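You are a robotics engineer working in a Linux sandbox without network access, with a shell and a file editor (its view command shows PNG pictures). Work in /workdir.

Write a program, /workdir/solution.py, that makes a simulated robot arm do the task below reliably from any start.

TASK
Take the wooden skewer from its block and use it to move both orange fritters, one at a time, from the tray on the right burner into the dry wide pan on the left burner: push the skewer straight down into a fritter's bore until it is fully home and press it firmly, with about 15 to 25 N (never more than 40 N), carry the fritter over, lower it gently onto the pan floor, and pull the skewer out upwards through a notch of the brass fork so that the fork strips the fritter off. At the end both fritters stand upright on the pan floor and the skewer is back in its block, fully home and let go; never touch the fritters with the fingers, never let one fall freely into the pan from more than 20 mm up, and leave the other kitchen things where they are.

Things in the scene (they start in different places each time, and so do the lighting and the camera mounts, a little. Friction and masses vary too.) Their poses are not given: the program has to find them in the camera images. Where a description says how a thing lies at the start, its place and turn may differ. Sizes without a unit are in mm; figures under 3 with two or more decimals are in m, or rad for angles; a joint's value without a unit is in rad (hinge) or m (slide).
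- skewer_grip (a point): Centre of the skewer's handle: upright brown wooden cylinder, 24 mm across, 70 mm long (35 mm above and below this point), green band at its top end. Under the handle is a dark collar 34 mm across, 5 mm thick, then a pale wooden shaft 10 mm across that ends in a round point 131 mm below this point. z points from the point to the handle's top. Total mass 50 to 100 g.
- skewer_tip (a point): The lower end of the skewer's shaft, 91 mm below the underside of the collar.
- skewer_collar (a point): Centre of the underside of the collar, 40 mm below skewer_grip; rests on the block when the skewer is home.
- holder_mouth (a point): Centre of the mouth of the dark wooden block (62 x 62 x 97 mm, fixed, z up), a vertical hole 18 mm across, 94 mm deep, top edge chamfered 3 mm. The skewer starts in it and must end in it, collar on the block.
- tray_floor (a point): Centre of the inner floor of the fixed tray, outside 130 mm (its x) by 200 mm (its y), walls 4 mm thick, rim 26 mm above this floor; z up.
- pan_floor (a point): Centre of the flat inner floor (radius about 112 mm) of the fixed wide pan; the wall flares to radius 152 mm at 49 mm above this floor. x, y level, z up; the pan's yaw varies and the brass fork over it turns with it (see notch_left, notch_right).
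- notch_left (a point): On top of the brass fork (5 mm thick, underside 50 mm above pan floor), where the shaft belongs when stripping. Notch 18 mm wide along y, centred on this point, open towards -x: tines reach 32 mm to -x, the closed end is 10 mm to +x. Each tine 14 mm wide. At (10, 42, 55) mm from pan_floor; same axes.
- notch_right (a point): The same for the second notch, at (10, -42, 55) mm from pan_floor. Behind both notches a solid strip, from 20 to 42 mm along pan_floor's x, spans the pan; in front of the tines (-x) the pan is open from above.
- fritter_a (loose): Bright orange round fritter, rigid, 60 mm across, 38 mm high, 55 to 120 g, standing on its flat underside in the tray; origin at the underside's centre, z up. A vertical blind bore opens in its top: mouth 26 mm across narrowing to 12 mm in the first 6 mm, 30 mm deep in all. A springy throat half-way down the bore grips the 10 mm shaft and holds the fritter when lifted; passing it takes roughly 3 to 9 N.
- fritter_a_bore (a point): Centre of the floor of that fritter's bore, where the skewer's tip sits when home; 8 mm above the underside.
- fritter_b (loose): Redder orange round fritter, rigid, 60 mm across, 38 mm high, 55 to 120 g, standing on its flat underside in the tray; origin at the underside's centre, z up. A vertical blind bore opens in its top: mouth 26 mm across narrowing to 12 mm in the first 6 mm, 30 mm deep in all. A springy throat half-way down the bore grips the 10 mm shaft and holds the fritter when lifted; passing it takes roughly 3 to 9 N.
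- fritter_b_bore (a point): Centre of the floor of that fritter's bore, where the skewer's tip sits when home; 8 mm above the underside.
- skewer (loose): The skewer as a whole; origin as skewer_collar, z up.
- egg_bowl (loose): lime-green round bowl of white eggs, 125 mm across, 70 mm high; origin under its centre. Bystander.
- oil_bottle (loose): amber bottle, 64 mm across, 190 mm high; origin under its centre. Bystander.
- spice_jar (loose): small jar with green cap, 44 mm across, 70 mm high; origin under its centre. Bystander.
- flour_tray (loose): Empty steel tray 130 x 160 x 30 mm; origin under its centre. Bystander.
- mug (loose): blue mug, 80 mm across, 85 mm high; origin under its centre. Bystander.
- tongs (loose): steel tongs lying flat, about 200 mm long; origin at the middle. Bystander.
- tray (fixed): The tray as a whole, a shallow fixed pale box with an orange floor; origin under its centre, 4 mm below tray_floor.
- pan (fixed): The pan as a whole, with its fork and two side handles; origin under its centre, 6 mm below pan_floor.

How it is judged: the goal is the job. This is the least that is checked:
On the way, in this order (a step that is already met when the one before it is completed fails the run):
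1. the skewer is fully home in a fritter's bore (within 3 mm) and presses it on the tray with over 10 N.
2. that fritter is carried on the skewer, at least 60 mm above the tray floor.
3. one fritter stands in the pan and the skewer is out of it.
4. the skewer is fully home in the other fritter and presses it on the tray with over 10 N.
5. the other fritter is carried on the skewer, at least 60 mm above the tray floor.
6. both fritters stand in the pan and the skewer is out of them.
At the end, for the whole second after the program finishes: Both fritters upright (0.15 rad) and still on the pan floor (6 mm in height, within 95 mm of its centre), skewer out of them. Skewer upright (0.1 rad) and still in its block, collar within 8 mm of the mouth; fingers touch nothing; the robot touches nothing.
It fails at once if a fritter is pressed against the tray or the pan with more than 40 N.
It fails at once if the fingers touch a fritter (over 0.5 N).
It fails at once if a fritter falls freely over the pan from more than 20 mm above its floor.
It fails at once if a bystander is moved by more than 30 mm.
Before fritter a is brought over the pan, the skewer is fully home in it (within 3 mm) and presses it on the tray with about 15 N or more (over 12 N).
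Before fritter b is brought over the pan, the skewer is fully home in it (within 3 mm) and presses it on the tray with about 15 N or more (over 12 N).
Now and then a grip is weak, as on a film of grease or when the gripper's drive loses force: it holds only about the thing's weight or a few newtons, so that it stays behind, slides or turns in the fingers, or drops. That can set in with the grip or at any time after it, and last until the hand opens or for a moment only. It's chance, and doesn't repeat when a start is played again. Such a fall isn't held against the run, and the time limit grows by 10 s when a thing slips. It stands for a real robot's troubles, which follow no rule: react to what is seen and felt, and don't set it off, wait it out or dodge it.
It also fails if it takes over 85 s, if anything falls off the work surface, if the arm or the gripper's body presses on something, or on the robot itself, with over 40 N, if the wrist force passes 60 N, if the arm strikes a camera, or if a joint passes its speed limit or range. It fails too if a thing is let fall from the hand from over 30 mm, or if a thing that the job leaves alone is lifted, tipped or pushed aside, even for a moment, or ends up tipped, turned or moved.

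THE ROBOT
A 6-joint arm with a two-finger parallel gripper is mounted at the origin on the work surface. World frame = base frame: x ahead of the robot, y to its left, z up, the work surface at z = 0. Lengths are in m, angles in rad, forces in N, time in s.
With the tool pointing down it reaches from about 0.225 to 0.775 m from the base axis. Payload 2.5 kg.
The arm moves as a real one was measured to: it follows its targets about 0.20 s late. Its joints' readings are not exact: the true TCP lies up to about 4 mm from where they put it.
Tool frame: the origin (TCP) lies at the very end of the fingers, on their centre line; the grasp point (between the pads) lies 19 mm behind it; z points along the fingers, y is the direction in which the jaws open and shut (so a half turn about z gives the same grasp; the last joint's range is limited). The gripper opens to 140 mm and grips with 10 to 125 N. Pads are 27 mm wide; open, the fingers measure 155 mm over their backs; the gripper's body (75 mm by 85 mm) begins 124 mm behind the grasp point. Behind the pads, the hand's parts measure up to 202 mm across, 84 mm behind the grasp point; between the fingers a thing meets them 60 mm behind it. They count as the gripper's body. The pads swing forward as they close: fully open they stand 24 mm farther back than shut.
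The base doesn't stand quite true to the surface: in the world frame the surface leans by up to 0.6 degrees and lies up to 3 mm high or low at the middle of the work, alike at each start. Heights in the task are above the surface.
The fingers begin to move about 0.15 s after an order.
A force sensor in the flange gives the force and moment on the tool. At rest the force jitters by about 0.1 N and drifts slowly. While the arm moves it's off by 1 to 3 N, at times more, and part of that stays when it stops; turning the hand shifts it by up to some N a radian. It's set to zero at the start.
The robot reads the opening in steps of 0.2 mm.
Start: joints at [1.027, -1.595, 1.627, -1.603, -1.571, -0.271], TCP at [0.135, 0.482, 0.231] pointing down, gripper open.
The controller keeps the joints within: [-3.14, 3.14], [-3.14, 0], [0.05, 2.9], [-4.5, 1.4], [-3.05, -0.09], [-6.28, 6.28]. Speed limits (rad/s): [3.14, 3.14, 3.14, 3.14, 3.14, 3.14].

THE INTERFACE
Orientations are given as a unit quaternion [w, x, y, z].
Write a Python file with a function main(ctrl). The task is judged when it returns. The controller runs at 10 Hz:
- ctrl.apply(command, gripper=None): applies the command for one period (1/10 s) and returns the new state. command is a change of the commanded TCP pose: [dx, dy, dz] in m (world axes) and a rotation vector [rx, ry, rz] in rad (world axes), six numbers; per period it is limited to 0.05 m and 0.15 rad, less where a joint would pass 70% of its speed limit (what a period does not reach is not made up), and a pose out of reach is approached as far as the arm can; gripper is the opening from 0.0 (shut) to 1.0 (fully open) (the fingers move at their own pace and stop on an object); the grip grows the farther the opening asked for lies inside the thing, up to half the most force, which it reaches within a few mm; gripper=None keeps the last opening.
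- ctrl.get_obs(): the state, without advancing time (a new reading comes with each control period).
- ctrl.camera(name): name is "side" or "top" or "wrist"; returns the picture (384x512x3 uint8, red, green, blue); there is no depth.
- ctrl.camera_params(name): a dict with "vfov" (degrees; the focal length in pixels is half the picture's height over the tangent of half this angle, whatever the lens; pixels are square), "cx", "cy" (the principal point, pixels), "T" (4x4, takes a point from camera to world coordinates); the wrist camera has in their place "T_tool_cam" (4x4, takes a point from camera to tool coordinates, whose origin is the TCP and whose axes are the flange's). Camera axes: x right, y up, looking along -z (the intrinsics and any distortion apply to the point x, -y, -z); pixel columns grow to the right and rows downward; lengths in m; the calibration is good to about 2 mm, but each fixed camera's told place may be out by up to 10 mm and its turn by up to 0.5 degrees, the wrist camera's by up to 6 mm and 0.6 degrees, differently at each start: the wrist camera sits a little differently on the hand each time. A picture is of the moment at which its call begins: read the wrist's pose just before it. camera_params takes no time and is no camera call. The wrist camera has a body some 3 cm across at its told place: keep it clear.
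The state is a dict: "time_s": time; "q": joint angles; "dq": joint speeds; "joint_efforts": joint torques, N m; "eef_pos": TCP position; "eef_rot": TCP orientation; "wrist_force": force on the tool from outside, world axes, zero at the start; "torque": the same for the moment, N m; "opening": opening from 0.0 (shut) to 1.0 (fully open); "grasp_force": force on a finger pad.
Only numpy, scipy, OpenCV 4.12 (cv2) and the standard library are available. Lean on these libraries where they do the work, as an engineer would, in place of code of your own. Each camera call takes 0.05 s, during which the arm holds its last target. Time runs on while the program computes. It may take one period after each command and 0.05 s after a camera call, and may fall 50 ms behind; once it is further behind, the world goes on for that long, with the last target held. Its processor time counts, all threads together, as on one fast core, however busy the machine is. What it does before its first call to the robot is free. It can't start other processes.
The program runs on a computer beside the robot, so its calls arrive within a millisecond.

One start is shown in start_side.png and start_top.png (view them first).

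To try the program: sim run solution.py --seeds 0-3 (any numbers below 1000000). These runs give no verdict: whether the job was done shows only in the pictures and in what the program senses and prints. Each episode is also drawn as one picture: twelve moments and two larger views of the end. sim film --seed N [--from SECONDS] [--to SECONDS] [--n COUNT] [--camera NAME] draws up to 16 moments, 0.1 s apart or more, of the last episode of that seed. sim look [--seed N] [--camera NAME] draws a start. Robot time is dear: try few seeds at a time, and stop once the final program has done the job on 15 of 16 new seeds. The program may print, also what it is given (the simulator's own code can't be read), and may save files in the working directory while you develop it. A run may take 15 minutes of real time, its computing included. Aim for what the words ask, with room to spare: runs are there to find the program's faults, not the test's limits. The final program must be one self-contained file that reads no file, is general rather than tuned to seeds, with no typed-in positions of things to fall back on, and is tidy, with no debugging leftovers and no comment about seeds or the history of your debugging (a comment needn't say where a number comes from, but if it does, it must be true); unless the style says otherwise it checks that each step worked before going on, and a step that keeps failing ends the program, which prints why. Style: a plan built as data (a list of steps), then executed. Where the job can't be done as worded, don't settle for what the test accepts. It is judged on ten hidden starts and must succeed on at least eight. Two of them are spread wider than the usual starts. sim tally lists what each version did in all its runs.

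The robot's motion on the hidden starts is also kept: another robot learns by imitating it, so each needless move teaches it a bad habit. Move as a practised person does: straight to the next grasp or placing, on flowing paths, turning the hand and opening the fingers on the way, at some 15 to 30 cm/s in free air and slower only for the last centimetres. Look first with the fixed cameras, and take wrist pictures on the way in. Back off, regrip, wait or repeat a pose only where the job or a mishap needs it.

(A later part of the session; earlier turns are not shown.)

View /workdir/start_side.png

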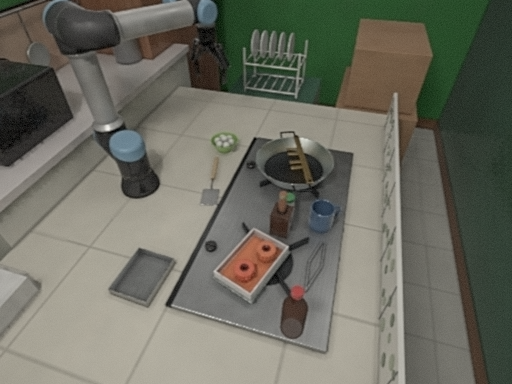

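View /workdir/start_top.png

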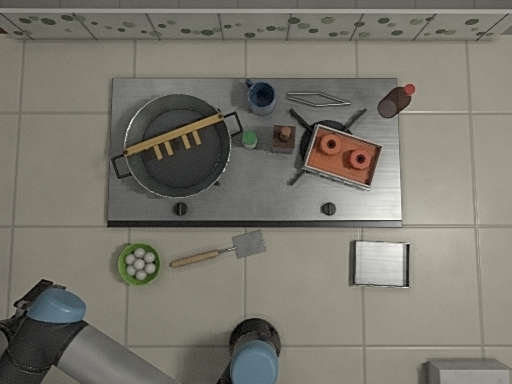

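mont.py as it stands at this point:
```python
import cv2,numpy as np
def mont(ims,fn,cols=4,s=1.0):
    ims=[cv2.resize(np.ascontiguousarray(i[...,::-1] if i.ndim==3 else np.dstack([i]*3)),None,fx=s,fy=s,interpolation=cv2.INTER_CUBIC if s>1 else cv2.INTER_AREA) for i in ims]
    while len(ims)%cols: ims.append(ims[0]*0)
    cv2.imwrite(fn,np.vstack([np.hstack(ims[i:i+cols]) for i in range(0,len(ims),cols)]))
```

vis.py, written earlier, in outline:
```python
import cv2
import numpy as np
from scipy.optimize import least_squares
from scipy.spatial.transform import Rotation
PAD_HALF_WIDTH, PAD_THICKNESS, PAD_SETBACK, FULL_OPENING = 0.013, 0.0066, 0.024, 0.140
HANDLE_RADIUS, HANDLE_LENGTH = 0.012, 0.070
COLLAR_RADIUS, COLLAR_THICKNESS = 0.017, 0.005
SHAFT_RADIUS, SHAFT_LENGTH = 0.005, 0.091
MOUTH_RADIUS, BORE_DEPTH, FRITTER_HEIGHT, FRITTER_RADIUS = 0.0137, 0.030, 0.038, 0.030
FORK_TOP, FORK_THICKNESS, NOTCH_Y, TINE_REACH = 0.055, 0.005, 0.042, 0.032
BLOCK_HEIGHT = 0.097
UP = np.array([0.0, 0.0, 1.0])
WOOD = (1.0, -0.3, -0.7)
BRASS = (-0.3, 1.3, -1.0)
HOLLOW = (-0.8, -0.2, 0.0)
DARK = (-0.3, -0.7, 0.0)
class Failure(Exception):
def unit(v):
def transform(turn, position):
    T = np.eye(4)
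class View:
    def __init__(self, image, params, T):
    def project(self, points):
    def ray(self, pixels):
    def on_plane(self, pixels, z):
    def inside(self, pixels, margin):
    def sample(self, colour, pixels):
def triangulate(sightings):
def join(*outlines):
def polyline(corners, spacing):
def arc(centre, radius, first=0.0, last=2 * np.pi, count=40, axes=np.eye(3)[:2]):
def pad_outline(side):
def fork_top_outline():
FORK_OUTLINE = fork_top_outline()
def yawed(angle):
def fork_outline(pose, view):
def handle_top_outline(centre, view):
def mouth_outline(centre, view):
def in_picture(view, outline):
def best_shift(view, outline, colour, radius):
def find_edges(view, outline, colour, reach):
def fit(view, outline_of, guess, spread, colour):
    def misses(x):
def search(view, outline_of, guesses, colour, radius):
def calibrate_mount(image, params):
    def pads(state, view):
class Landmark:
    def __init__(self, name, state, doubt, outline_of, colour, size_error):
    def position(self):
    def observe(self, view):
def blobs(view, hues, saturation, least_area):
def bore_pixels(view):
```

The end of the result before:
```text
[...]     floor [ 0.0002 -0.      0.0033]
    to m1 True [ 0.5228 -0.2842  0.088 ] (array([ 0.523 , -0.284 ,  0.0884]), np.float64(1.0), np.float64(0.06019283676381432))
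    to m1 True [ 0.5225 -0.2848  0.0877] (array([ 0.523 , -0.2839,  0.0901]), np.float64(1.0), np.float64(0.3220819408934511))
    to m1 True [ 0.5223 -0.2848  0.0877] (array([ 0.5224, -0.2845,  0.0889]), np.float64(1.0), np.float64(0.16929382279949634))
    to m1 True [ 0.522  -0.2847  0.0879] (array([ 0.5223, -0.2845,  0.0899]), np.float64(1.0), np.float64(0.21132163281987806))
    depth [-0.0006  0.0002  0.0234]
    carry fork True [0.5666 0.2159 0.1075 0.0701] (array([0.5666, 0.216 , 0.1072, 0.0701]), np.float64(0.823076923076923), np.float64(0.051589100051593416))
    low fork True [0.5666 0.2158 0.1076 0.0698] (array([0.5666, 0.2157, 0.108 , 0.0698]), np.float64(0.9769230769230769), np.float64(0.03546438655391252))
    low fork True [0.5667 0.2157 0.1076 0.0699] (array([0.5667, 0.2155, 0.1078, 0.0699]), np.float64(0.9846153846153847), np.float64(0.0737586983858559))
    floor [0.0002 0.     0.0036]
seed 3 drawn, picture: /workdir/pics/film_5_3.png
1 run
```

```bash
cd /workdir; cp d/exp.pkl d/exp3.pkl; python3 -c "
from mont import *;import pickle
D=pickle.load(open('d/exp.pkl','rb'))
np.set_printoptions(precision=1,suppress=True,linewidth=200)
for t,p,o in D['log']:
  if (t in('grip','ins','press','lift','floor','strip') and o['time_s']<27) or t=='in': print(t,round(o['time_s'],2),round(p[2]*1e3,1),(o['eef_pos']-p)*1e3,o['wrist_force'],(o['torque']*100).round(),round(o['opening']*140,1),round(o['grasp_force'],1))
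S=D['shots'];print([(i,s[0]) for i,s in enumerate(S)])
mont([s[2][110:300,130:330] for s in S[8:50]],'m1.png',7,1.4)
"
```

View /workdir/m1.png

View /workdir/pics/film_5_3.png

```text
grip 5.2 130.5 [ 0.  -0.   0.2] [ 0.5 -2.3 -0.4] [-5. -2. -1.] 58.7 0.0
grip 5.3 130.5 [ 0.  -0.   0.1] [ 0.3 -2.2 -0.5] [-3. -2. -1.] 49.0 0.0
grip 5.4 130.5 [ 0. -0.  0.] [-0.4 -9.7  1.7] [-103.   14.   -1.] 24.1 1.4
grip 5.5 130.5 [ 0.1 -0.1  0.2] [-0.2 -2.3  2.1] [-10.  15.  -1.] 22.7 60.7
grip 5.6 130.5 [ 0.1 -0.1  0.2] [ 0.6 -2.6  1.1] [-12.  -6.  -2.] 22.7 61.1
grip 5.7 130.5 [ 0. -0.  0.] [ 0.6 -2.2 -0.3] [-8. -8. -1.] 23.7 9.6
ins 8.8 200.5 [-0.  0.  1.] [ 0.2 -1.9 -0.9] [-5. -2. -2.] 22.5 60.8
ins 8.9 198.9 [0.  0.  2.1] [ 0.3 -2.1 -1.1] [-4. -2. -2.] 22.5 60.8
ins 9.0 196.4 [ 0.  -0.   3.5] [ 0.8 -2.3 -1. ] [-4. -2. -1.] 22.5 60.8
ins 9.1 193.9 [0.  0.  4.1] [ 0.6 -2.  -0.9] [-5. -2. -1.] 22.5 60.8
ins 9.2 191.4 [ 0.  -0.   4.4] [ 0.2 -2.3 -1.2] [-4. -1. -2.] 22.5 60.8
ins 9.3 188.9 [-0.   0.   4.5] [ 0.1 -2.2 -0.6] [-4. -2. -2.] 22.5 60.8
ins 9.4 186.4 [-0.   0.   4.5] [ 0.1 -2.4 -0.9] [-5. -2. -1.] 22.5 60.8
ins 9.5 183.9 [-0.   0.   4.5] [ 0.5 -2.8 -0.4] [-11.  -1.  -1.] 22.5 60.8
ins 9.6 181.4 [-0.  -0.   4.5] [ 0.  -2.7 -0.5] [-21.   1.  -2.] 22.5 60.8
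ins 9.7 178.9 [-0.  -0.1  4.6] [-0.2 -2.8 -0.7] [-24.   1.  -1.] 22.5 60.8
ins 9.8 176.4 [-0.  -0.1  4.6] [ 0.2 -2.6 -0.7] [-21.   1.  -2.] 22.5 60.8
ins 9.9 173.9 [-0.  -0.   4.6] [ 0.2 -2.8 -0.4] [-20.   3.  -1.] 22.5 60.8
ins 10.0 171.5 [ 0.  -0.1  4.6] [-0.1 -2.4  1.4] [-11.  15.  -2.] 22.5 60.8
ins 10.1 170.0 [ 0.1 -0.1  3.8] [ 0.3 -2.2  1.3] [-12.  18.  -1.] 22.5 60.8
ins 10.2 169.4 [ 0.  -0.1  2.4] [-0.2 -2.8  1.3] [-19.  15.  -2.] 22.5 60.8
ins 10.3 169.4 [ 0.  -0.1  1.1] [-0.2 -3.   0.8] [-23.  14.  -2.] 22.5 60.8
ins 10.4 169.4 [-0.  -0.1  0.5] [-0.2 -2.8  0.6] [-22.  14.  -2.] 22.5 60.8
press 10.5 169.2 [-0.  -0.1  0.3] [-0.3 -2.6  1.5] [-20.  15.  -1.] 22.5 60.8
press 10.6 169.0 [ 0.  -0.1  0.5] [-0.3 -2.4  1.1] [-19.  17.  -1.] 22.5 60.8
press 10.7 168.6 [ 0.  -0.1  0.7] [-0.1 -2.8  0.6] [-22.  15.  -2.] 22.5 60.8
press 10.8 168.2 [ 0.  -0.1  0.7] [-0.3 -2.5  0.2] [-22.  15.  -1.] 22.5 60.8
press 10.9 167.8 [ 0.1 -0.1  0.9] [-0.5 -2.6  2.6] [-10.  27.  -2.] 22.5 60.8
press 11.0 167.4 [ 0.1 -0.1  1.1] [-0.6 -1.9  5.5] [ 8. 47. -2.] 22.5 60.9
press 11.1 167.0 [ 0.2 -0.2  1.3] [-1.3 -1.6  8.8] [29. 70. -3.] 22.5 61.4
press 11.2 166.6 [ 0.2 -0.2  1.6] [-1.8 -1.  11.7] [45. 93. -3.] 22.5 61.7
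press 11.3 166.2 [ 0.3 -0.2  1.9] [-2.4 -0.8 14.5] [ 64. 118.  -2.] 22.5 62.0
press 11.4 166.2 [ 0.4 -0.2  1.7] [-2.7 -0.3 17.3] [ 81. 140.  -2.] 22.5 62.3
press 11.5 166.2 [ 0.4 -0.3  1.7] [-3.2  0.  18.5] [ 89. 151.  -4.] 22.5 62.4
press 11.6 166.2 [ 0.4 -0.3  1.7] [-3.3 -0.3 18.9] [ 94. 156.  -2.] 22.5 62.4
press 11.7 166.2 [ 0.5 -0.2  1.6] [-3.3 -0.2 19.3] [ 93. 157.  -2.] 22.5 62.4
press 11.8 166.2 [ 0.5 -0.2  1.7] [-3.4  0.1 19.2] [ 94. 159.  -3.] 22.5 62.4
press 11.9 166.2 [ 0.5 -0.3  1.7] [-3.4 -0.2 19.2] [ 93. 158.  -3.] 22.5 62.4
lift 12.05 171.2 [ 0.4 -0.2 -3.2] [-2.6 -0.9 12.7] [ 58. 124.  -2.] 22.5 62.3
lift 12.15 181.2 [ -0.1   0.  -12. ] [ 0.2 -2.3 -3. ] [-3.  0. -2.] 22.5 60.8
lift 12.25 196.2 [ -0.2   0.1 -21.1] [ 0.4 -2.3 -2.6] [-6. -1. -3.] 22.5 60.8
lift 12.4 211.2 [  0.1  -0.1 -21.4] [ 0.4 -2.3 -2.1] [-3. -2. -2.] 22.5 60.8
lift 12.5 226.2 [  0.   -0.  -25.4] [ 0.6 -2.4 -2.5] [-5. -2. -1.] 22.5 60.8
lift 12.6 241.2 [  0.2  -0.1 -27.1] [ 0.2 -2.4 -2.2] [-5. -1. -1.] 22.5 60.8
lift 12.75 256.0 [  0.2  -0.1 -22.6] [ 0.5 -2.7 -2.5] [-4. -2. -2.] 22.5 60.8
floor 19.85 170.3 [-0.3 -0.1 -0. ] [ 0.3 -2.4 -2. ] [-3. -1. -2.] 22.5 60.8
floor 19.95 170.0 [-0.1 -0.   0.2] [ 0.2 -2.1 -1.9] [-2. -2. -3.] 22.5 60.8
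floor 20.05 169.5 [-0.1 -0.   0.5] [ 0.2 -2.1 -1.8] [-3. -2. -0.] 22.5 60.8
floor 20.15 169.0 [-0.1 -0.   0.6] [-0.1 -2.4 -2. ] [-4. -1. -2.] 22.5 60.8
floor 20.25 168.5 [-0.1 -0.   0.7] [ 0.1 -2.3 -2. ] [-3. -2. -2.] 22.5 60.8
floor 20.35 168.0 [-0.1 -0.   0.7] [-0.4 -2.  -2. ] [-2. -1. -1.] 22.5 60.8
floor 20.45 167.5 [-0.1 -0.   0.7] [-0.4 -2.6  0.3] [-11.  10.  -3.] 22.5 60.9
floor 20.55 167.0 [ 0.1 -0.   1.1] [-0.9 -2.6  3.9] [-23.  43.  -2.] 22.5 61.3
floor 20.65 167.0 [ 0.2 -0.1  0.9] [-1.4 -2.8  6.5] [-30.  67.  -1.] 22.5 61.5
floor 20.75 167.0 [ 0.2 -0.   0.8] [-1.9 -2.9  8.1] [-36.  82.  -2.] 22.5 61.7
floor 20.85 167.0 [0.2 0.  0.8] [-1.8 -2.9  8.3] [-35.  84.  -2.] 22.5 61.7
floor 20.95 167.0 [ 0.2 -0.   0.8] [-1.7 -2.9  8.5] [-37.  86.  -2.] 22.5 61.7
strip 21.1 168.0 [ 0.2 -0.  -0.2] [-1.7 -2.9  7.6] [-33.  79.  -2.] 22.5 61.7
strip 21.2 170.0 [ 0. -0. -2.] [-0.6 -2.4  1.6] [-17.  42.  -3.] 22.5 61.4
strip 21.3 173.0 [-0.1 -0.1 -4.3] [ 0.2 -2.3 -2.1] [-5. -1. -2.] 22.5 61.1
strip 21.4 176.0 [-0.1 -0.1 -5.2] [ 0.3 -2.5 -1.9] [-4. -1. -2.] 22.5 61.1
strip 21.5 179.0 [-0.1 -0.  -5.5] [ 0.4 -2.1 -2.1] [-3. -1. -1.] 22.5 61.1
strip 21.6 182.0 [-0.1 -0.1 -5.7] [-0.1 -2.1 -2. ] [-3. -2. -1.] 22.5 61.1
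strip 21.7 185.0 [-0.1 -0.  -5.8] [ 0.5 -2.1 -1.9] [-4. -1. -3.] 22.5 61.1
strip 21.8 188.0 [-0.1 -0.1 -5.8] [ 0.5 -2.5 -3.3] [-4. -6. -2.] 22.5 61.0
strip 21.9 191.0 [-0.1 -0.  -5.9] [ 0.7 -2.1 -3.9] [-4. -9. -2.] 22.5 61.0
strip 22.0 194.0 [-0.1 -0.  -5.8] [ 0.5 -2.1 -2.3] [-3. -1. -1.] 22.5 60.9
strip 22.1 197.0 [-0.   0.  -5.7] [ 0.1 -2.2 -1.5] [-4. -0. -1.] 22.5 62.8
strip 22.2 200.0 [-0.  -0.  -5.7] [ 0.2 -2.  -1.5] [-3. -2. -2.] 22.5 62.8
strip 22.3 203.0 [-0.   0.  -5.7] [ 0.2 -2.1 -1.3] [-3. -1. -2.] 22.5 62.8
strip 22.4 206.0 [-0.  -0.  -5.7] [-0.2 -2.  -1.6] [-4. -2. -3.] 22.5 62.8
strip 22.5 209.0 [-0.  -0.  -5.7] [ 0.3 -2.4 -1.4] [-4. -2. -1.] 22.5 62.8
strip 22.6 212.0 [-0.  -0.  -5.7] [ 0.3 -2.4 -1.2] [-3. -1. -1.] 22.5 62.8
strip 22.7 215.0 [-0.  -0.  -5.7] [ 0.2 -2.1 -1.1] [-4. -2. -1.] 22.5 62.8
strip 22.8 218.0 [ 0.  -0.  -5.7] [ 0.4 -2.3 -1.5] [-2. -0. -2.] 22.5 62.8
strip 22.9 221.0 [ 0.  -0.  -5.7] [ 0.2 -2.1 -1.4] [-3. -2. -2.] 22.5 62.8
strip 23.0 223.2 [-0.  -0.  -4.9] [ 0.6 -2.5 -1.5] [-3. -1. -2.] 22.5 62.8
in 44.55 229.2 [-0.   0.   1.4] [-0.1 -2.2 -0.9] [-4. -2. -1.] 22.3 64.5
in 44.65 226.5 [-0.  -0.   3.3] [ 0.4 -2.1 -0.6] [-4. -2. -2.] 22.3 64.5
in 44.75 222.5 [ 0.  -0.   5.5] [ 0.5 -2.3 -0.6] [-4. -2. -2.] 22.3 64.5
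in 44.85 218.5 [-0.  -0.   6.6] [ 0.1 -2.5 -1. ] [-4. -1. -3.] 22.3 64.5
in 44.95 214.5 [ 0.  -0.   7.1] [ 0.3 -2.6 -0.9] [-5. -2. -2.] 22.3 64.5
in 45.05 210.5 [ 0.  -0.   7.3] [ 0.2 -1.9 -0.8] [-4. -3. -2.] 22.3 64.5
in 45.15 206.5 [ 0.  -0.   7.3] [ 0.6 -2.4 -1.5] [-5. -1. -2.] 22.3 64.5
in 45.25 202.5 [-0.  -0.   7.3] [ 0.7 -2.3 -0.9] [-3. -1. -1.] 22.3 64.5
in 45.35 198.5 [-0.  -0.   7.3] [ 0.5 -2.  -0.9] [-4. -2. -1.] 22.3 64.5
in 45.45 194.5 [ 0.  -0.   7.4] [ 0.4 -1.8 -0.6] [-4. -2. -2.] 22.3 64.5
in 45.55 190.5 [-0.  -0.   7.4] [ 0.4 -2.6 -0.8] [-5. -2. -3.] 22.3 64.5
in 45.65 186.5 [-0.  -0.   7.4] [ 0.1 -2.3 -0.6] [-3. -2. -2.] 22.3 64.5
in 45.75 182.5 [ 0.  -0.   7.4] [ 0.1 -2.2 -0.6] [-5. -2. -2.] 22.3 64.5
in 45.85 178.5 [-0.  -0.   7.4] [ 0.5 -2.2 -0.6] [-4. -1. -2.] 22.3 64.5
in 45.95 174.5 [ 0.  -0.   7.4] [ 0.4 -2.  -0.7] [-5. -2. -2.] 22.3 64.5
in 46.05 170.5 [ 0.  -0.   7.4] [ 0.6 -2.2 -0.7] [-5. -3. -2.] 22.3 64.5
in 46.15 166.5 [-0.  -0.   7.4] [ 0.1 -2.3 -1. ] [-4. -1. -2.] 22.3 64.5
in 46.25 162.5 [0.  0.  7.3] [-0.  -2.  -0.7] [-6. -2. -3.] 22.3 64.5
in 46.35 158.5 [ 0.  -0.   7.4] [ 0.1 -1.9 -1. ] [-4. -2. -2.] 22.3 64.5
in 46.45 154.5 [0.  0.  7.4] [ 0.3 -2.5 -0.9] [-4. -2. -1.] 22.3 64.5
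in 46.55 150.5 [0.  0.  7.4] [ 0.2 -2.3 -1.2] [-5. -2. -3.] 22.3 64.5
in 46.65 146.5 [-0.   0.   7.4] [ 0.1 -2.5 -0.7] [-6. -2. -1.] 22.3 64.5
in 46.75 142.5 [ 0.  -0.   7.4] [ 0.  -2.  -0.5] [-4. -2. -1.] 22.3 64.5
in 46.85 138.5 [-0.  -0.   7.4] [ 0.6 -2.4 -0.9] [-5. -2. -2.] 22.3 64.5
in 46.95 135.7 [-0.   0.   6.3] [ 0.4 -2.3 -1.3] [-4. -3. -1.] 22.3 64.5
in 47.05 134.0 [0.  0.  4.5] [ 0.6 -2.1 -0.9] [-4. -2. -2.] 22.3 64.5
in 47.15 133.5 [ 0.2 -0.   3.3] [-10.2   2.2  28.8] [130. 374.  -7.] 22.5 66.9
in 47.25 133.5 [ 0.4 -0.   3.1] [-17.7   4.2  45.5] [200. 620.  -6.] 22.5 68.5
in 47.35 133.5 [ 0.5 -0.1  3.1] [-6.1  1.2 30.2] [ 99. 238.  -4.] 22.5 67.3
in 47.45 133.5 [ 0.8 -0.2  2.9] [-15.7   3.8  46.7] [194. 544.  -4.] 22.5 69.1
in 47.55 133.5 [ 0.9 -0.2  2.9] [-16.3   4.2  47.5] [198. 558.  -4.] 22.5 69.2
in 47.65 133.5 [ 0.5 -0.1  1.5] [-0.1 -2.7 -0.8] [-3.  1. -2.] 32.2 0.0
in 47.75 133.5 [ 0.  -0.   0.2] [ 0.5 -2.3  0.1] [-5. -2. -2.] 56.7 0.0
in 47.85 133.5 [ 0.1 -0.1  0. ] [ 0.7 -2.4 -0.1] [-5. -2. -2.] 58.7 0.0
in 47.95 133.5 [ 0. -0. -0.] [ 0.6 -2.3 -0. ] [-4. -2. -1.] 58.7 0.0
in 48.05 138.5 [-0.1 -0.  -4.8] [ 0.2 -2.3 -0.4] [-4. -3. -1.] 58.7 0.0
in 48.15 148.5 [ -0.1  -0.  -12.3] [ 0.  -2.2 -0.8] [-4. -2. -1.] 58.7 0.0
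in 48.25 163.5 [ -0.   -0.  -20.9] [ 0.  -2.5 -0.9] [-4. -2. -2.] 58.7 0.0
in 48.4 178.5 [  0.2  -0.1 -21.3] [ 0.5 -1.8 -0.9] [-4. -1. -2.] 58.7 0.0
in 48.5 193.5 [  0.2  -0.1 -25.2] [ 0.3 -2.  -1.1] [-5. -1. -2.] 58.7 0.0
in 48.6 207.5 [  0.3  -0.1 -26. ] [ 0.3 -2.1 -0.3] [-4. -2. -2.] 58.7 0.0
in 48.7 216.5 [  0.4  -0.2 -21.3] [ 0.1 -1.8 -0.2] [-4. -2. -2.] 58.7 0.0
in 48.8 220.5 [  0.4  -0.1 -13.7] [ 0.4 -1.8  0.1] [-3. -2. -0.] 58.7 0.0
in 48.9 220.5 [ 0.3 -0.1 -6.1] [ 0.2 -2.   0.1] [-4. -2. -2.] 58.7 0.0
in 49.0 220.5 [ 0.2 -0.1 -2.3] [ 0.7 -2.6 -0.3] [-3. -3. -2.] 58.7 0.0
[(0, 'app'), (1, 'app'), (2, 'app'), (3, 'app'), (4, 'app'), (5, 'app'), (6, 'app'), (7, 'app'), (8, 'app'), (9, 'app'), (10, 'app'), (11, 'app'), (12, 'app'), (13, 'grip'), (14, 'up'), (15, 'up'), (16, 'up'), (17, 'to'), (18, 'to'), (19, 'to'), (20, 'to'), (21, 'press'), (22, 'lift'), (23, 'lift'), (24, 'lift'), (25, 'carry'), (26, 'carry'), (27, 'carry'), (28, 'carry'), (29, 'carry'), (30, 'carry'), (31, 'carry'), (32, 'low'), (33, 'low'), (34, 'low'), (35, 'slide'), (36, 'floor'), (37, 'strip'), (38, 'up'), (39, 'to'), (40, 'to'), (41, 'to'), (42, 'to'), (43, 'to'), (44, 'to'), (45, 'to'), (46, 'to'), (47, 'to'), (48, 'to'), (49, 'to'), (50, 'press'), (51, 'lift'), (52, 'lift'), (53, 'lift'), (54, 'carry'), (55, 'carry'), (56, 'carry'), (57, 'carry'), (58, 'carry'), (59, 'carry'), (60, 'carry'), (61, 'low'), (62, 'low'), (63, 'low'), (64, 'slide'), (65, 'floor'), (66, 'strip'), (67, 'back'), (68, 'back'), (69, 'back'), (70, 'back'), (71, 'back'), (72, 'in'), (73, 'in')]
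```

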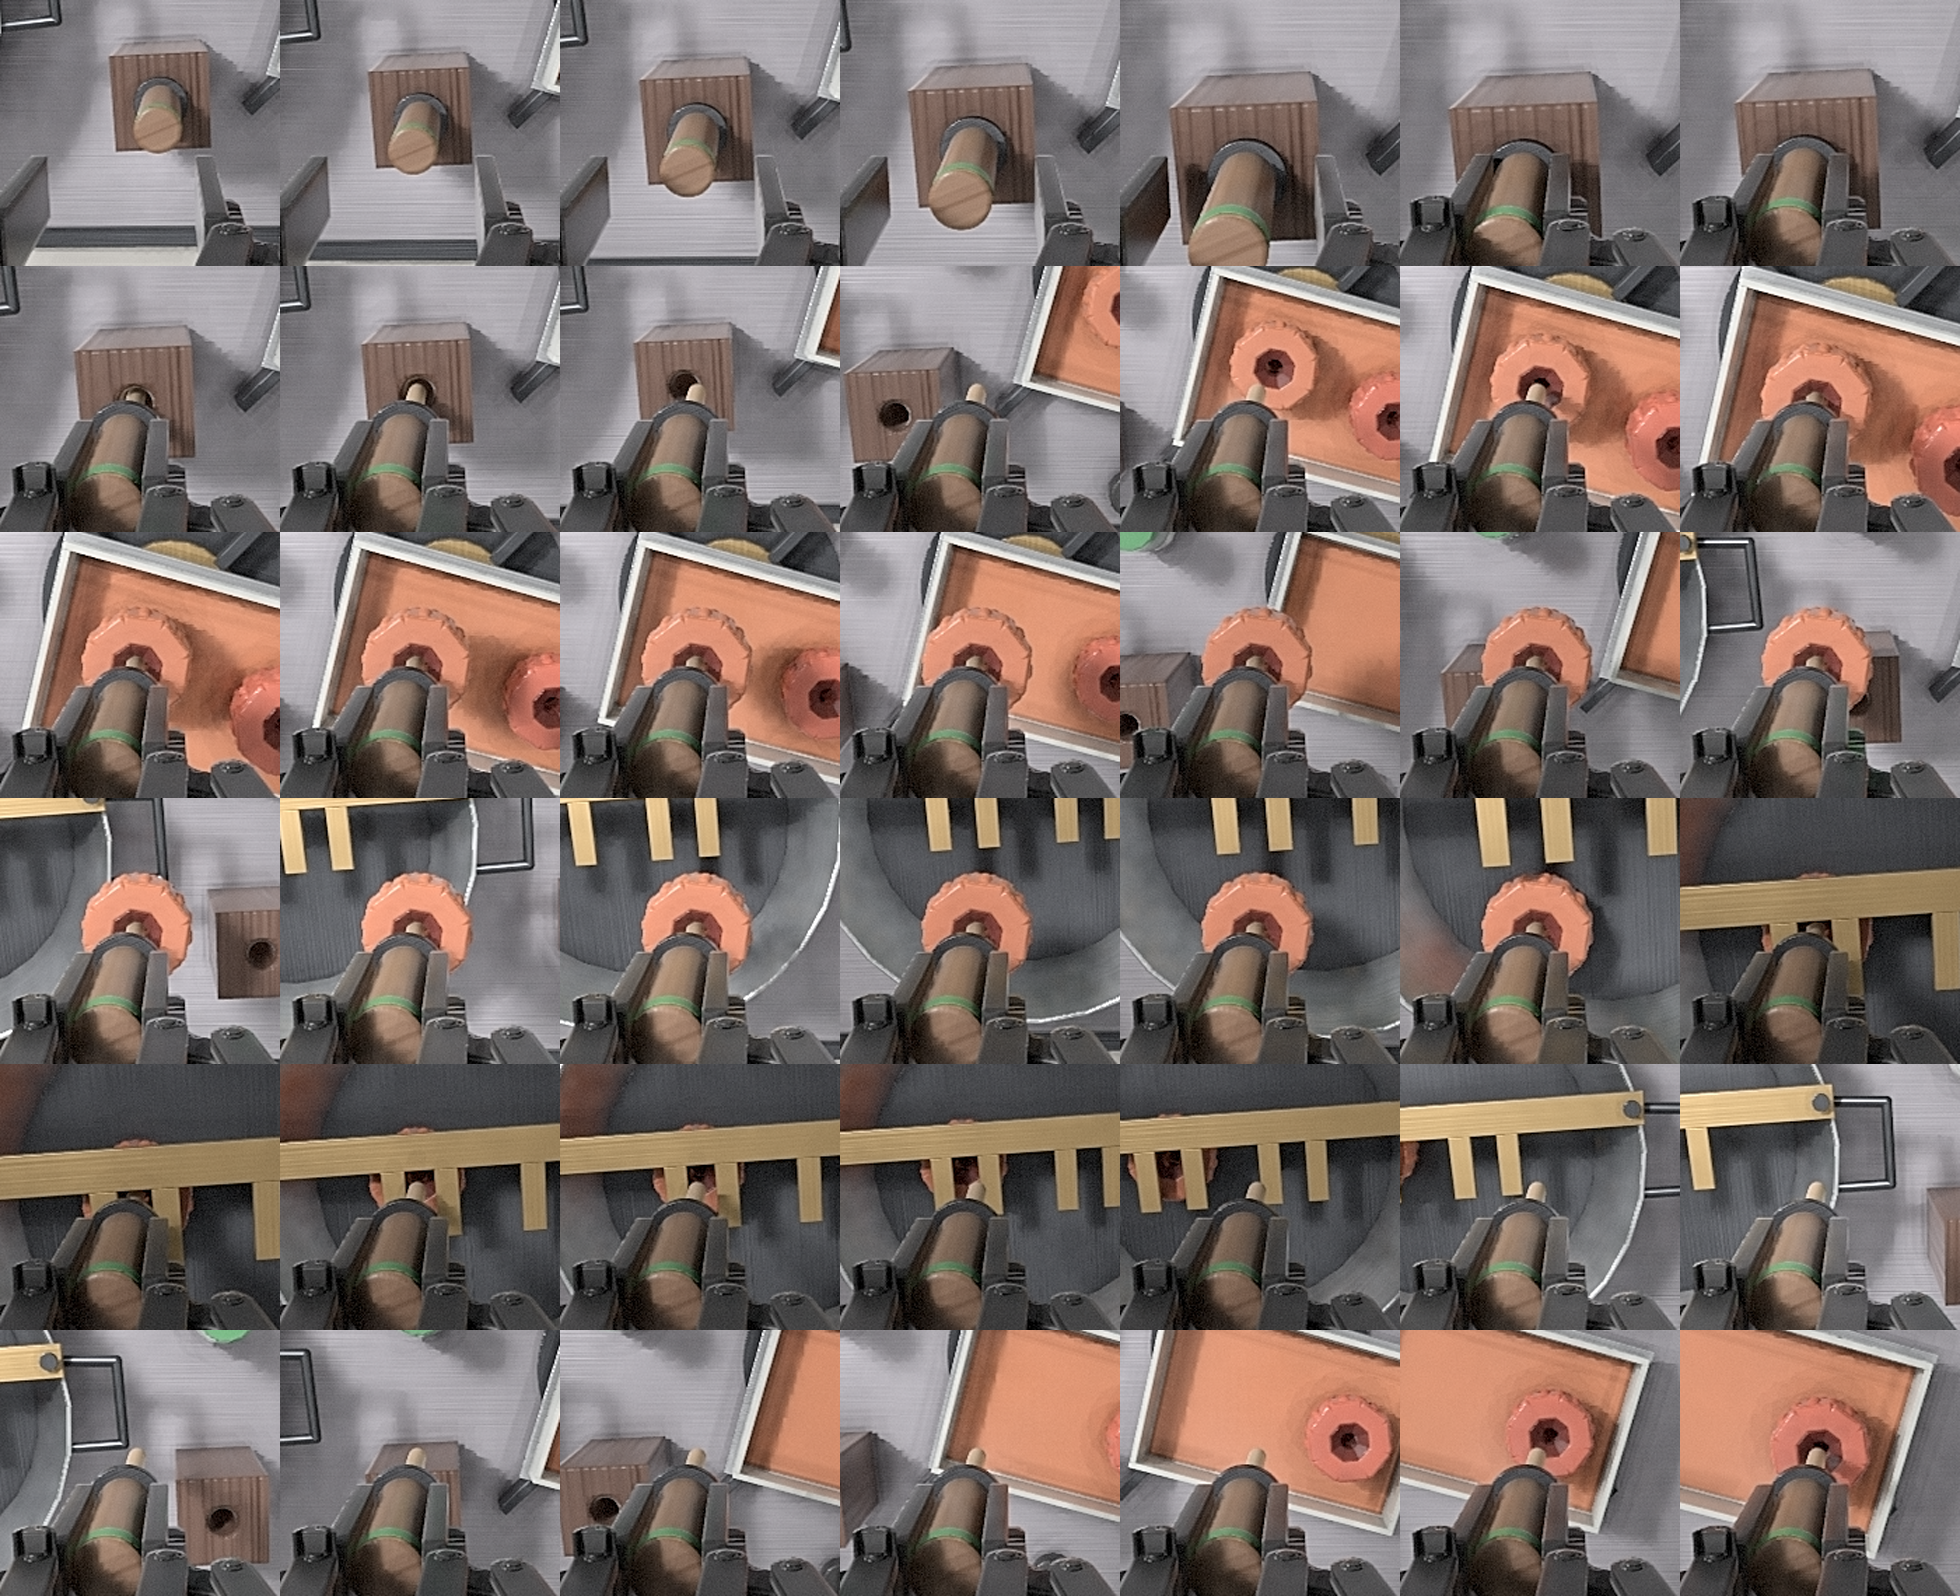

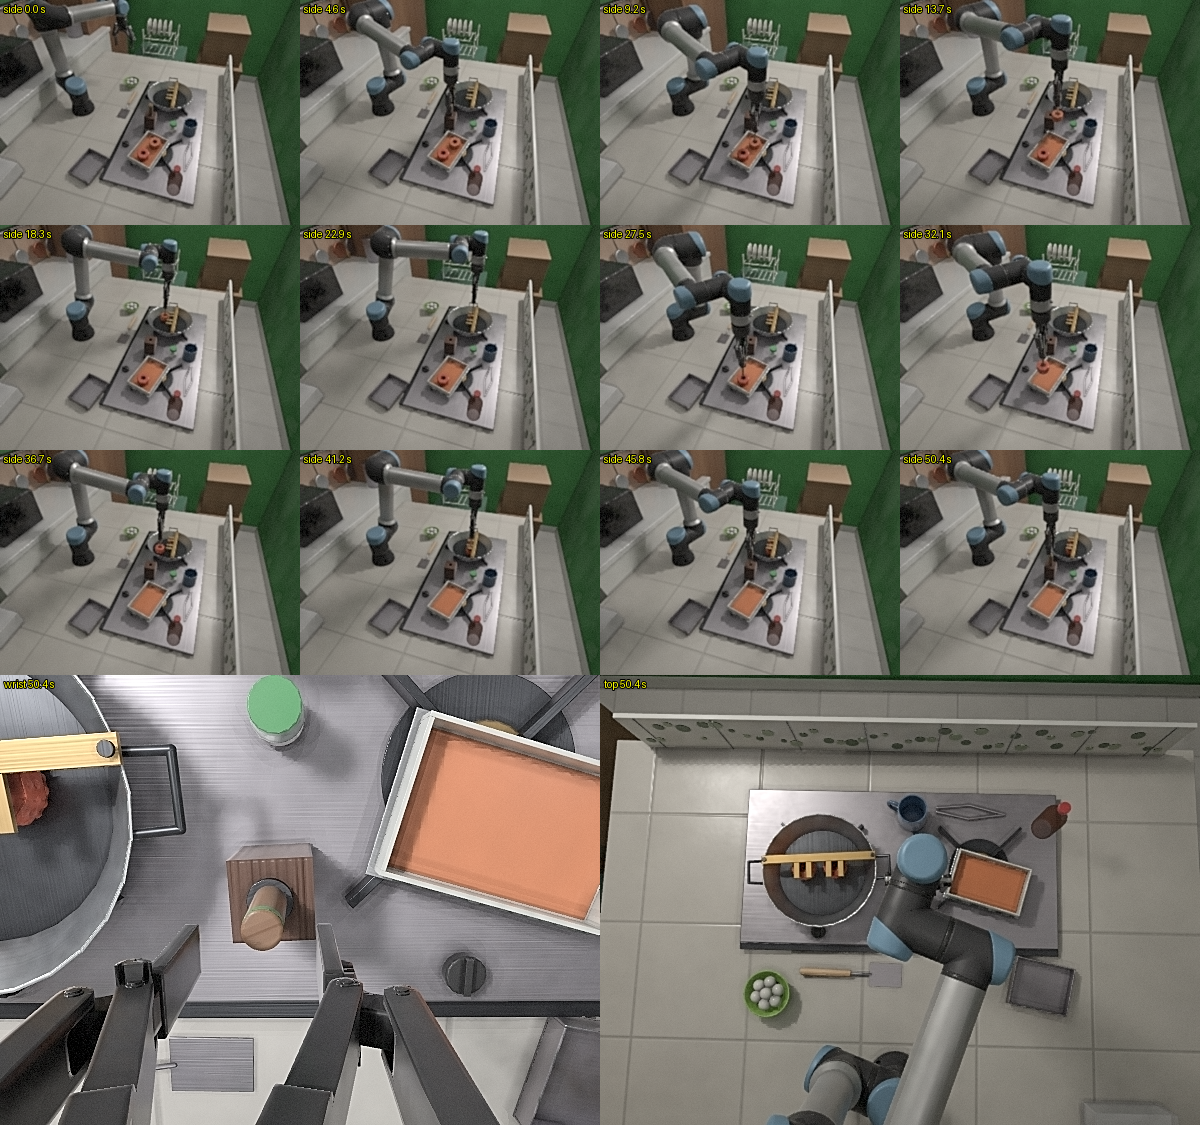

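```bash
cd /workdir; python3 -c "
from mont import *;import pickle
D=pickle.load(open('d/exp3.pkl','rb'))
np.set_printoptions(precision=1,suppress=True,linewidth=200)
for t,p,o in D['log']:
  if 5.3<o['time_s']<7.5: print(t,round(o['time_s'],2),round(o['eef_pos'][2]*1e3,1),o['wrist_force'],round(o['opening']*140,1),round(o['grasp_force'],1))
print(min(o['grasp_force'] for t,p,o in D['log'] if 7<o['time_s']<47))
S=D['shots']
mont([S[i][2][180:330,160:290] for i in (12,13,14,18,28,40)],'m1.png',3,5)
"
```

View /workdir/m1.png

```text
grip 5.4 130.5 [-0.4 -9.7  1.7] 24.1 1.4
grip 5.5 130.8 [-0.2 -2.3  2.1] 22.7 60.7
grip 5.6 130.7 [ 0.6 -2.6  1.1] 22.7 61.1
grip 5.7 130.5 [ 0.6 -2.2 -0.3] 23.7 9.6
up 5.85 130.9 [ 0.5 -2.3 -1.5] 23.9 6.2
up 5.95 134.1 [ 0.6 -2.4 -1.8] 23.9 5.8
up 6.05 142.6 [ 0.  -2.4 -1.9] 22.5 60.8
up 6.2 162.1 [ 0.1 -2.9 -1.7] 22.5 60.8
up 6.3 176.8 [ 0.1 -2.2 -1.7] 22.5 60.8
up 6.4 194.5 [ 0.7 -1.7 -2.3] 22.5 60.8
up 6.55 220.1 [-0.  -2.1 -1.8] 22.5 60.8
to 6.7 240.2 [-0.  -1.3 -1.3] 22.5 60.8
to 6.8 250.6 [-0.1 -1.6 -1.3] 22.5 60.8
to 6.9 258.2 [-0.1 -1.2 -1.1] 22.5 60.8
to 7.05 262.1 [ 0.4 -1.5 -0.9] 22.5 60.8
to 7.15 262.4 [ 0.8 -1.4 -1.9] 22.5 60.8
to 7.25 261.8 [ 0.3 -1.8 -1.2] 22.5 60.8
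to 7.4 260.3 [-0.  -1.7 -1.7] 22.5 60.8
60.77281013131142
```

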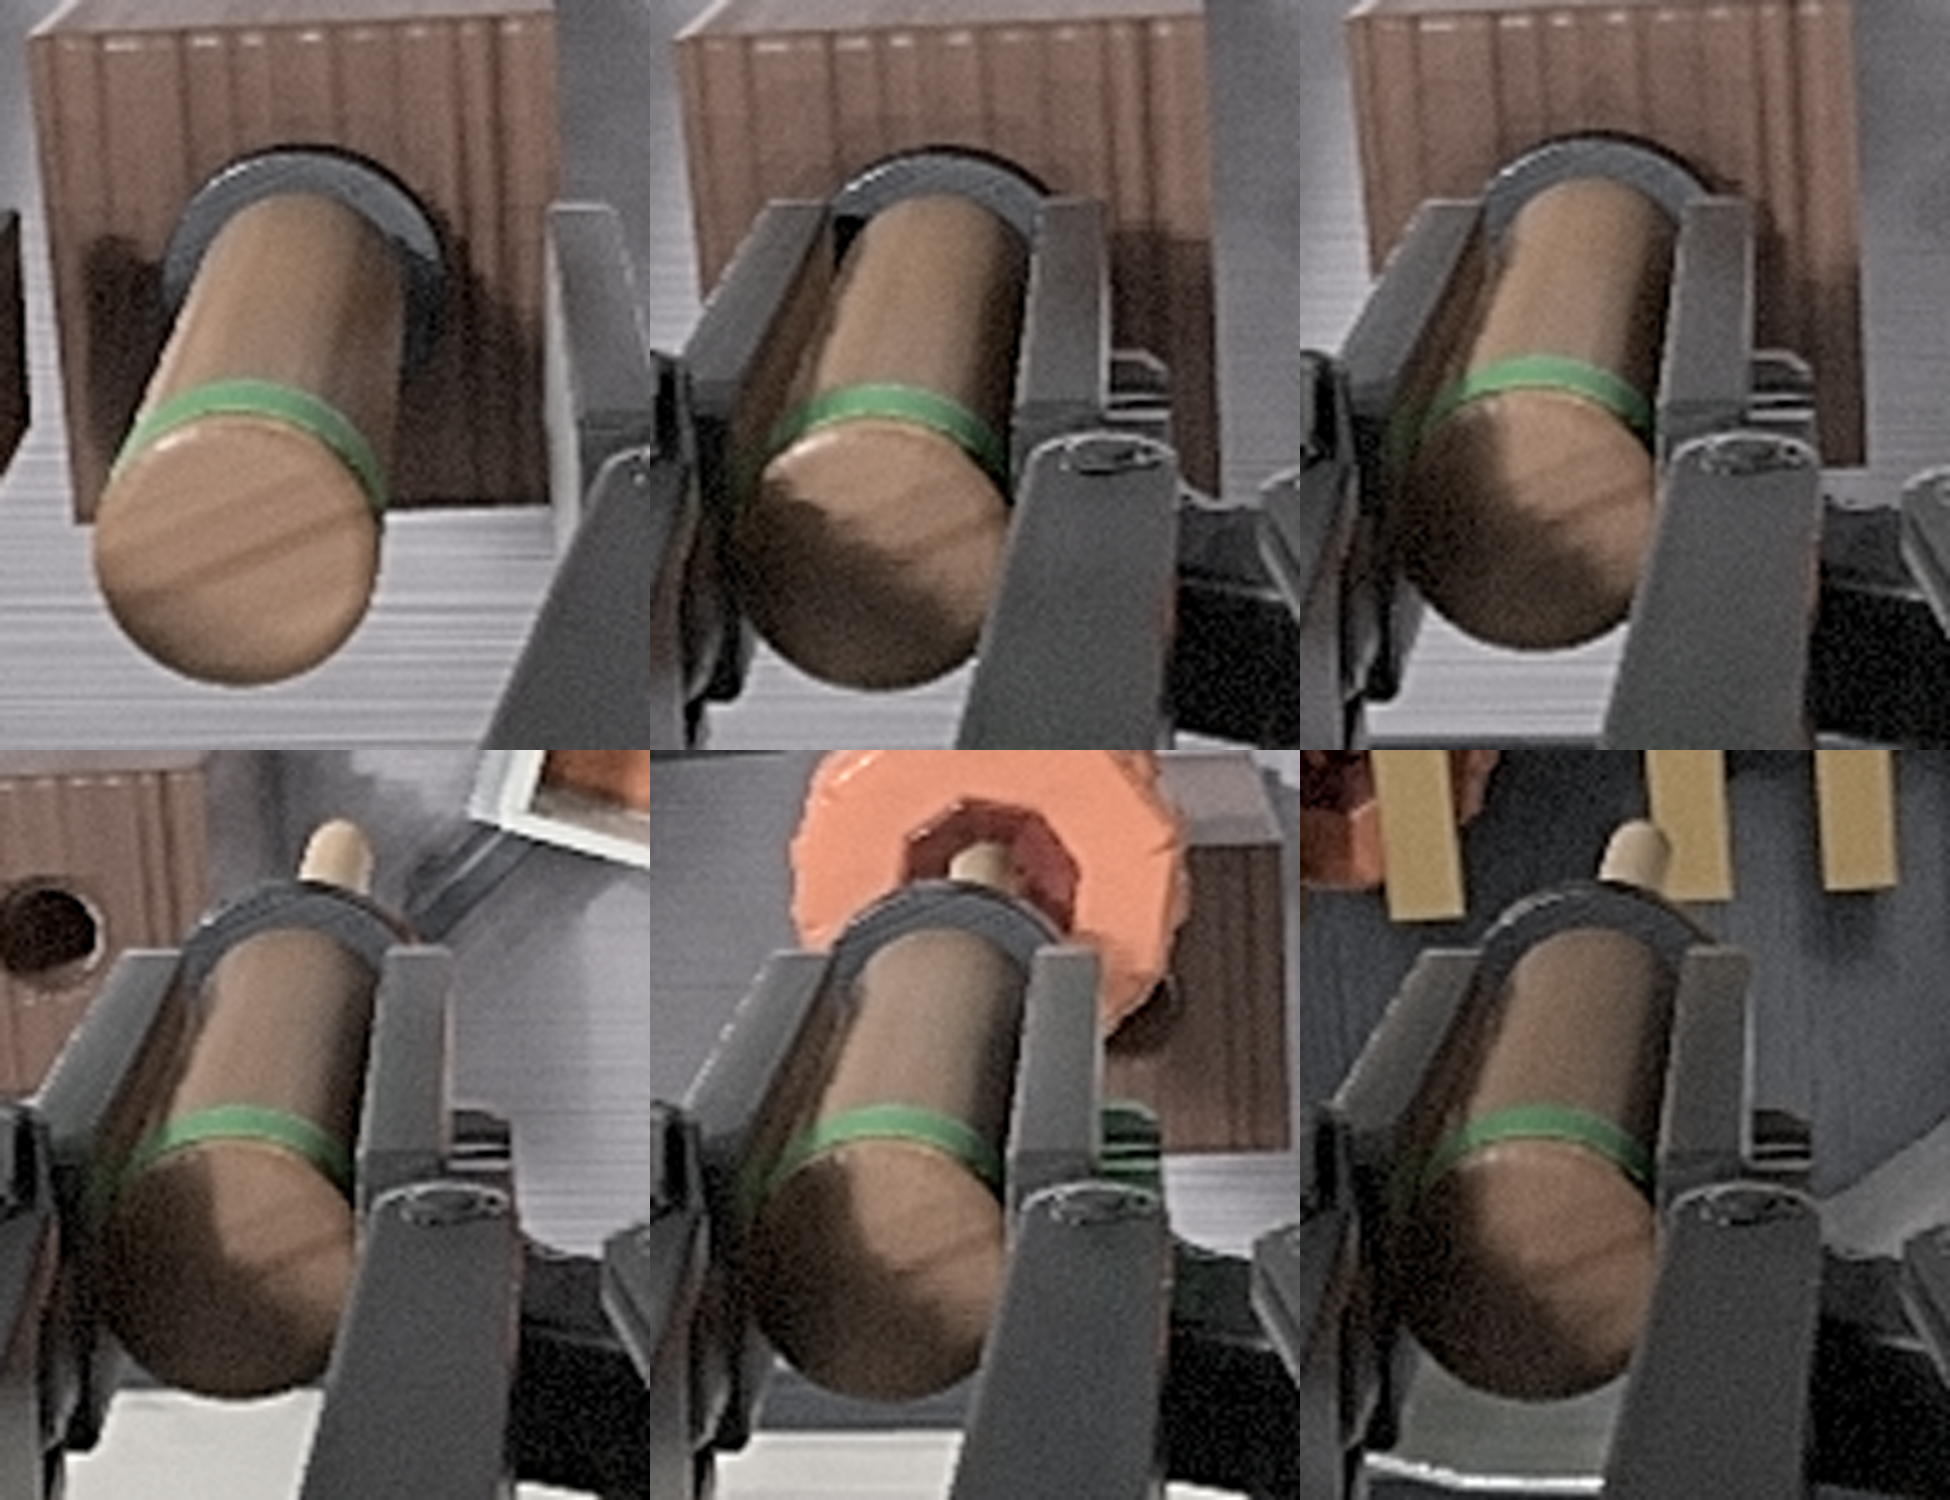

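```bash
cd /workdir; cat > t4.py <<'E'
import cv2,numpy as np,pickle,time
from mont import *
from vis import *
np.set_printoptions(precision=2,suppress=True,linewidth=200)
D=pickle.load(open('d/exp3.pkl','rb'));P=D['p']['wrist'];M=D['M'];S=D['shots']
GREEN=(-1.,1.,0.)
AX=np.array([[1,0,0],[0,-1,0.]])
for i in (11,12,13,14,18,28,40,72):
  tag,o,im=S[i];v=View(im,P,M)
  dz=0 if i<14 else .0064
  if i<13:
    T=transform(Rotation.from_quat(o['eef_rot'],scalar_first=True).as_matrix(),o['eef_pos']);top=(np.linalg.inv(T)@[.4906,-.0394,.1925,1])[:3]
    r=fit(v,lambda s,v:arc(s,.012,axes=AX),top,[.003,.003,.003],WOOD);print(' top',top*1e3,r[0]*1e3,r[1])
  else: top=np.array([0,0,-.062+dz])
  out=[]
  for name,z,col,sg in(('up',.002,GREEN,-1),('lo',.009,GREEN,1),('base',.07,WOOD,1)):
    def ol(s,v):
      p,t=arc(np.r_[top[0],s[1],top[2]+s[0]],.012,-.9,.9,20,AX);return p,t*sg
    s,su=fit(v,ol,[z,top[1]],[.01,.003],col);out.append((name,s*1e3,su))
  r=fit(v,lambda s,v:arc(np.r_[s,top[2]+.161],.005,-1.5,1.5,12,AX),top[:2],[.01,.01],WOOD)
  print(i,out,'tip',r[0]*1e3,r[1])
E
python3 t4.py
```

```text
 top [ -0.49  -0.17 -15.38] [  0.     0.46 -16.97] 1.0
11 [('up', array([-0.05,  0.79]), np.float64(1.0)), ('lo', array([9.55, 0.09]), np.float64(1.0)), ('base', array([66.56,  0.55]), np.float64(1.0))] tip [-0.49 -0.17] 0.0
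 top [ -0.05   0.03 -61.12] [  1.38   1.26 -64.24] 0.975
12 [('up', array([1.16, 1.  ]), np.float64(1.0)), ('lo', array([8.29, 0.75]), np.float64(1.0)), ('base', array([66.87,  0.98]), np.float64(1.0))] tip [-0.05  0.03] 0.0
13 [('up', array([1.05, 0.13]), np.float64(1.0)), ('lo', array([ 8.08, -0.25]), np.float64(1.0)), ('base', array([66.87, -0.42]), np.float64(1.0))] tip [0. 0.] 0.0
14 [('up', array([1.41, 0.1 ]), np.float64(1.0)), ('lo', array([ 8.67, -0.27]), np.float64(1.0)), ('base', array([67.52, -0.26]), np.float64(1.0))] tip [0. 0.] 0.0
18 [('up', array([1.5 , 0.07]), np.float64(1.0)), ('lo', array([ 8.77, -0.32]), np.float64(1.0)), ('base', array([67.51, -0.39]), np.float64(1.0))] tip [-0.58 -0.79] 1.0
28 [('up', array([1.48, 0.04]), np.float64(1.0)), ('lo', array([ 8.84, -0.26]), np.float64(1.0)), ('base', array([67.45, -0.43]), np.float64(1.0))] tip [0. 0.] 0.0
40 [('up', array([1.49, 0.01]), np.float64(1.0)), ('lo', array([ 8.77, -0.31]), np.float64(1.0)), ('base', array([67.16, -0.42]), np.float64(0.95))] tip [-0.62 -0.75] 0.5833333333333334
72 [('up', array([ 7.72, -0.25]), np.float64(1.0)), ('lo', array([15.49, -0.67]), np.float64(1.0)), ('base', array([74.34, -0.27]), np.float64(1.0))] tip [0. 0.] 0.0
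```

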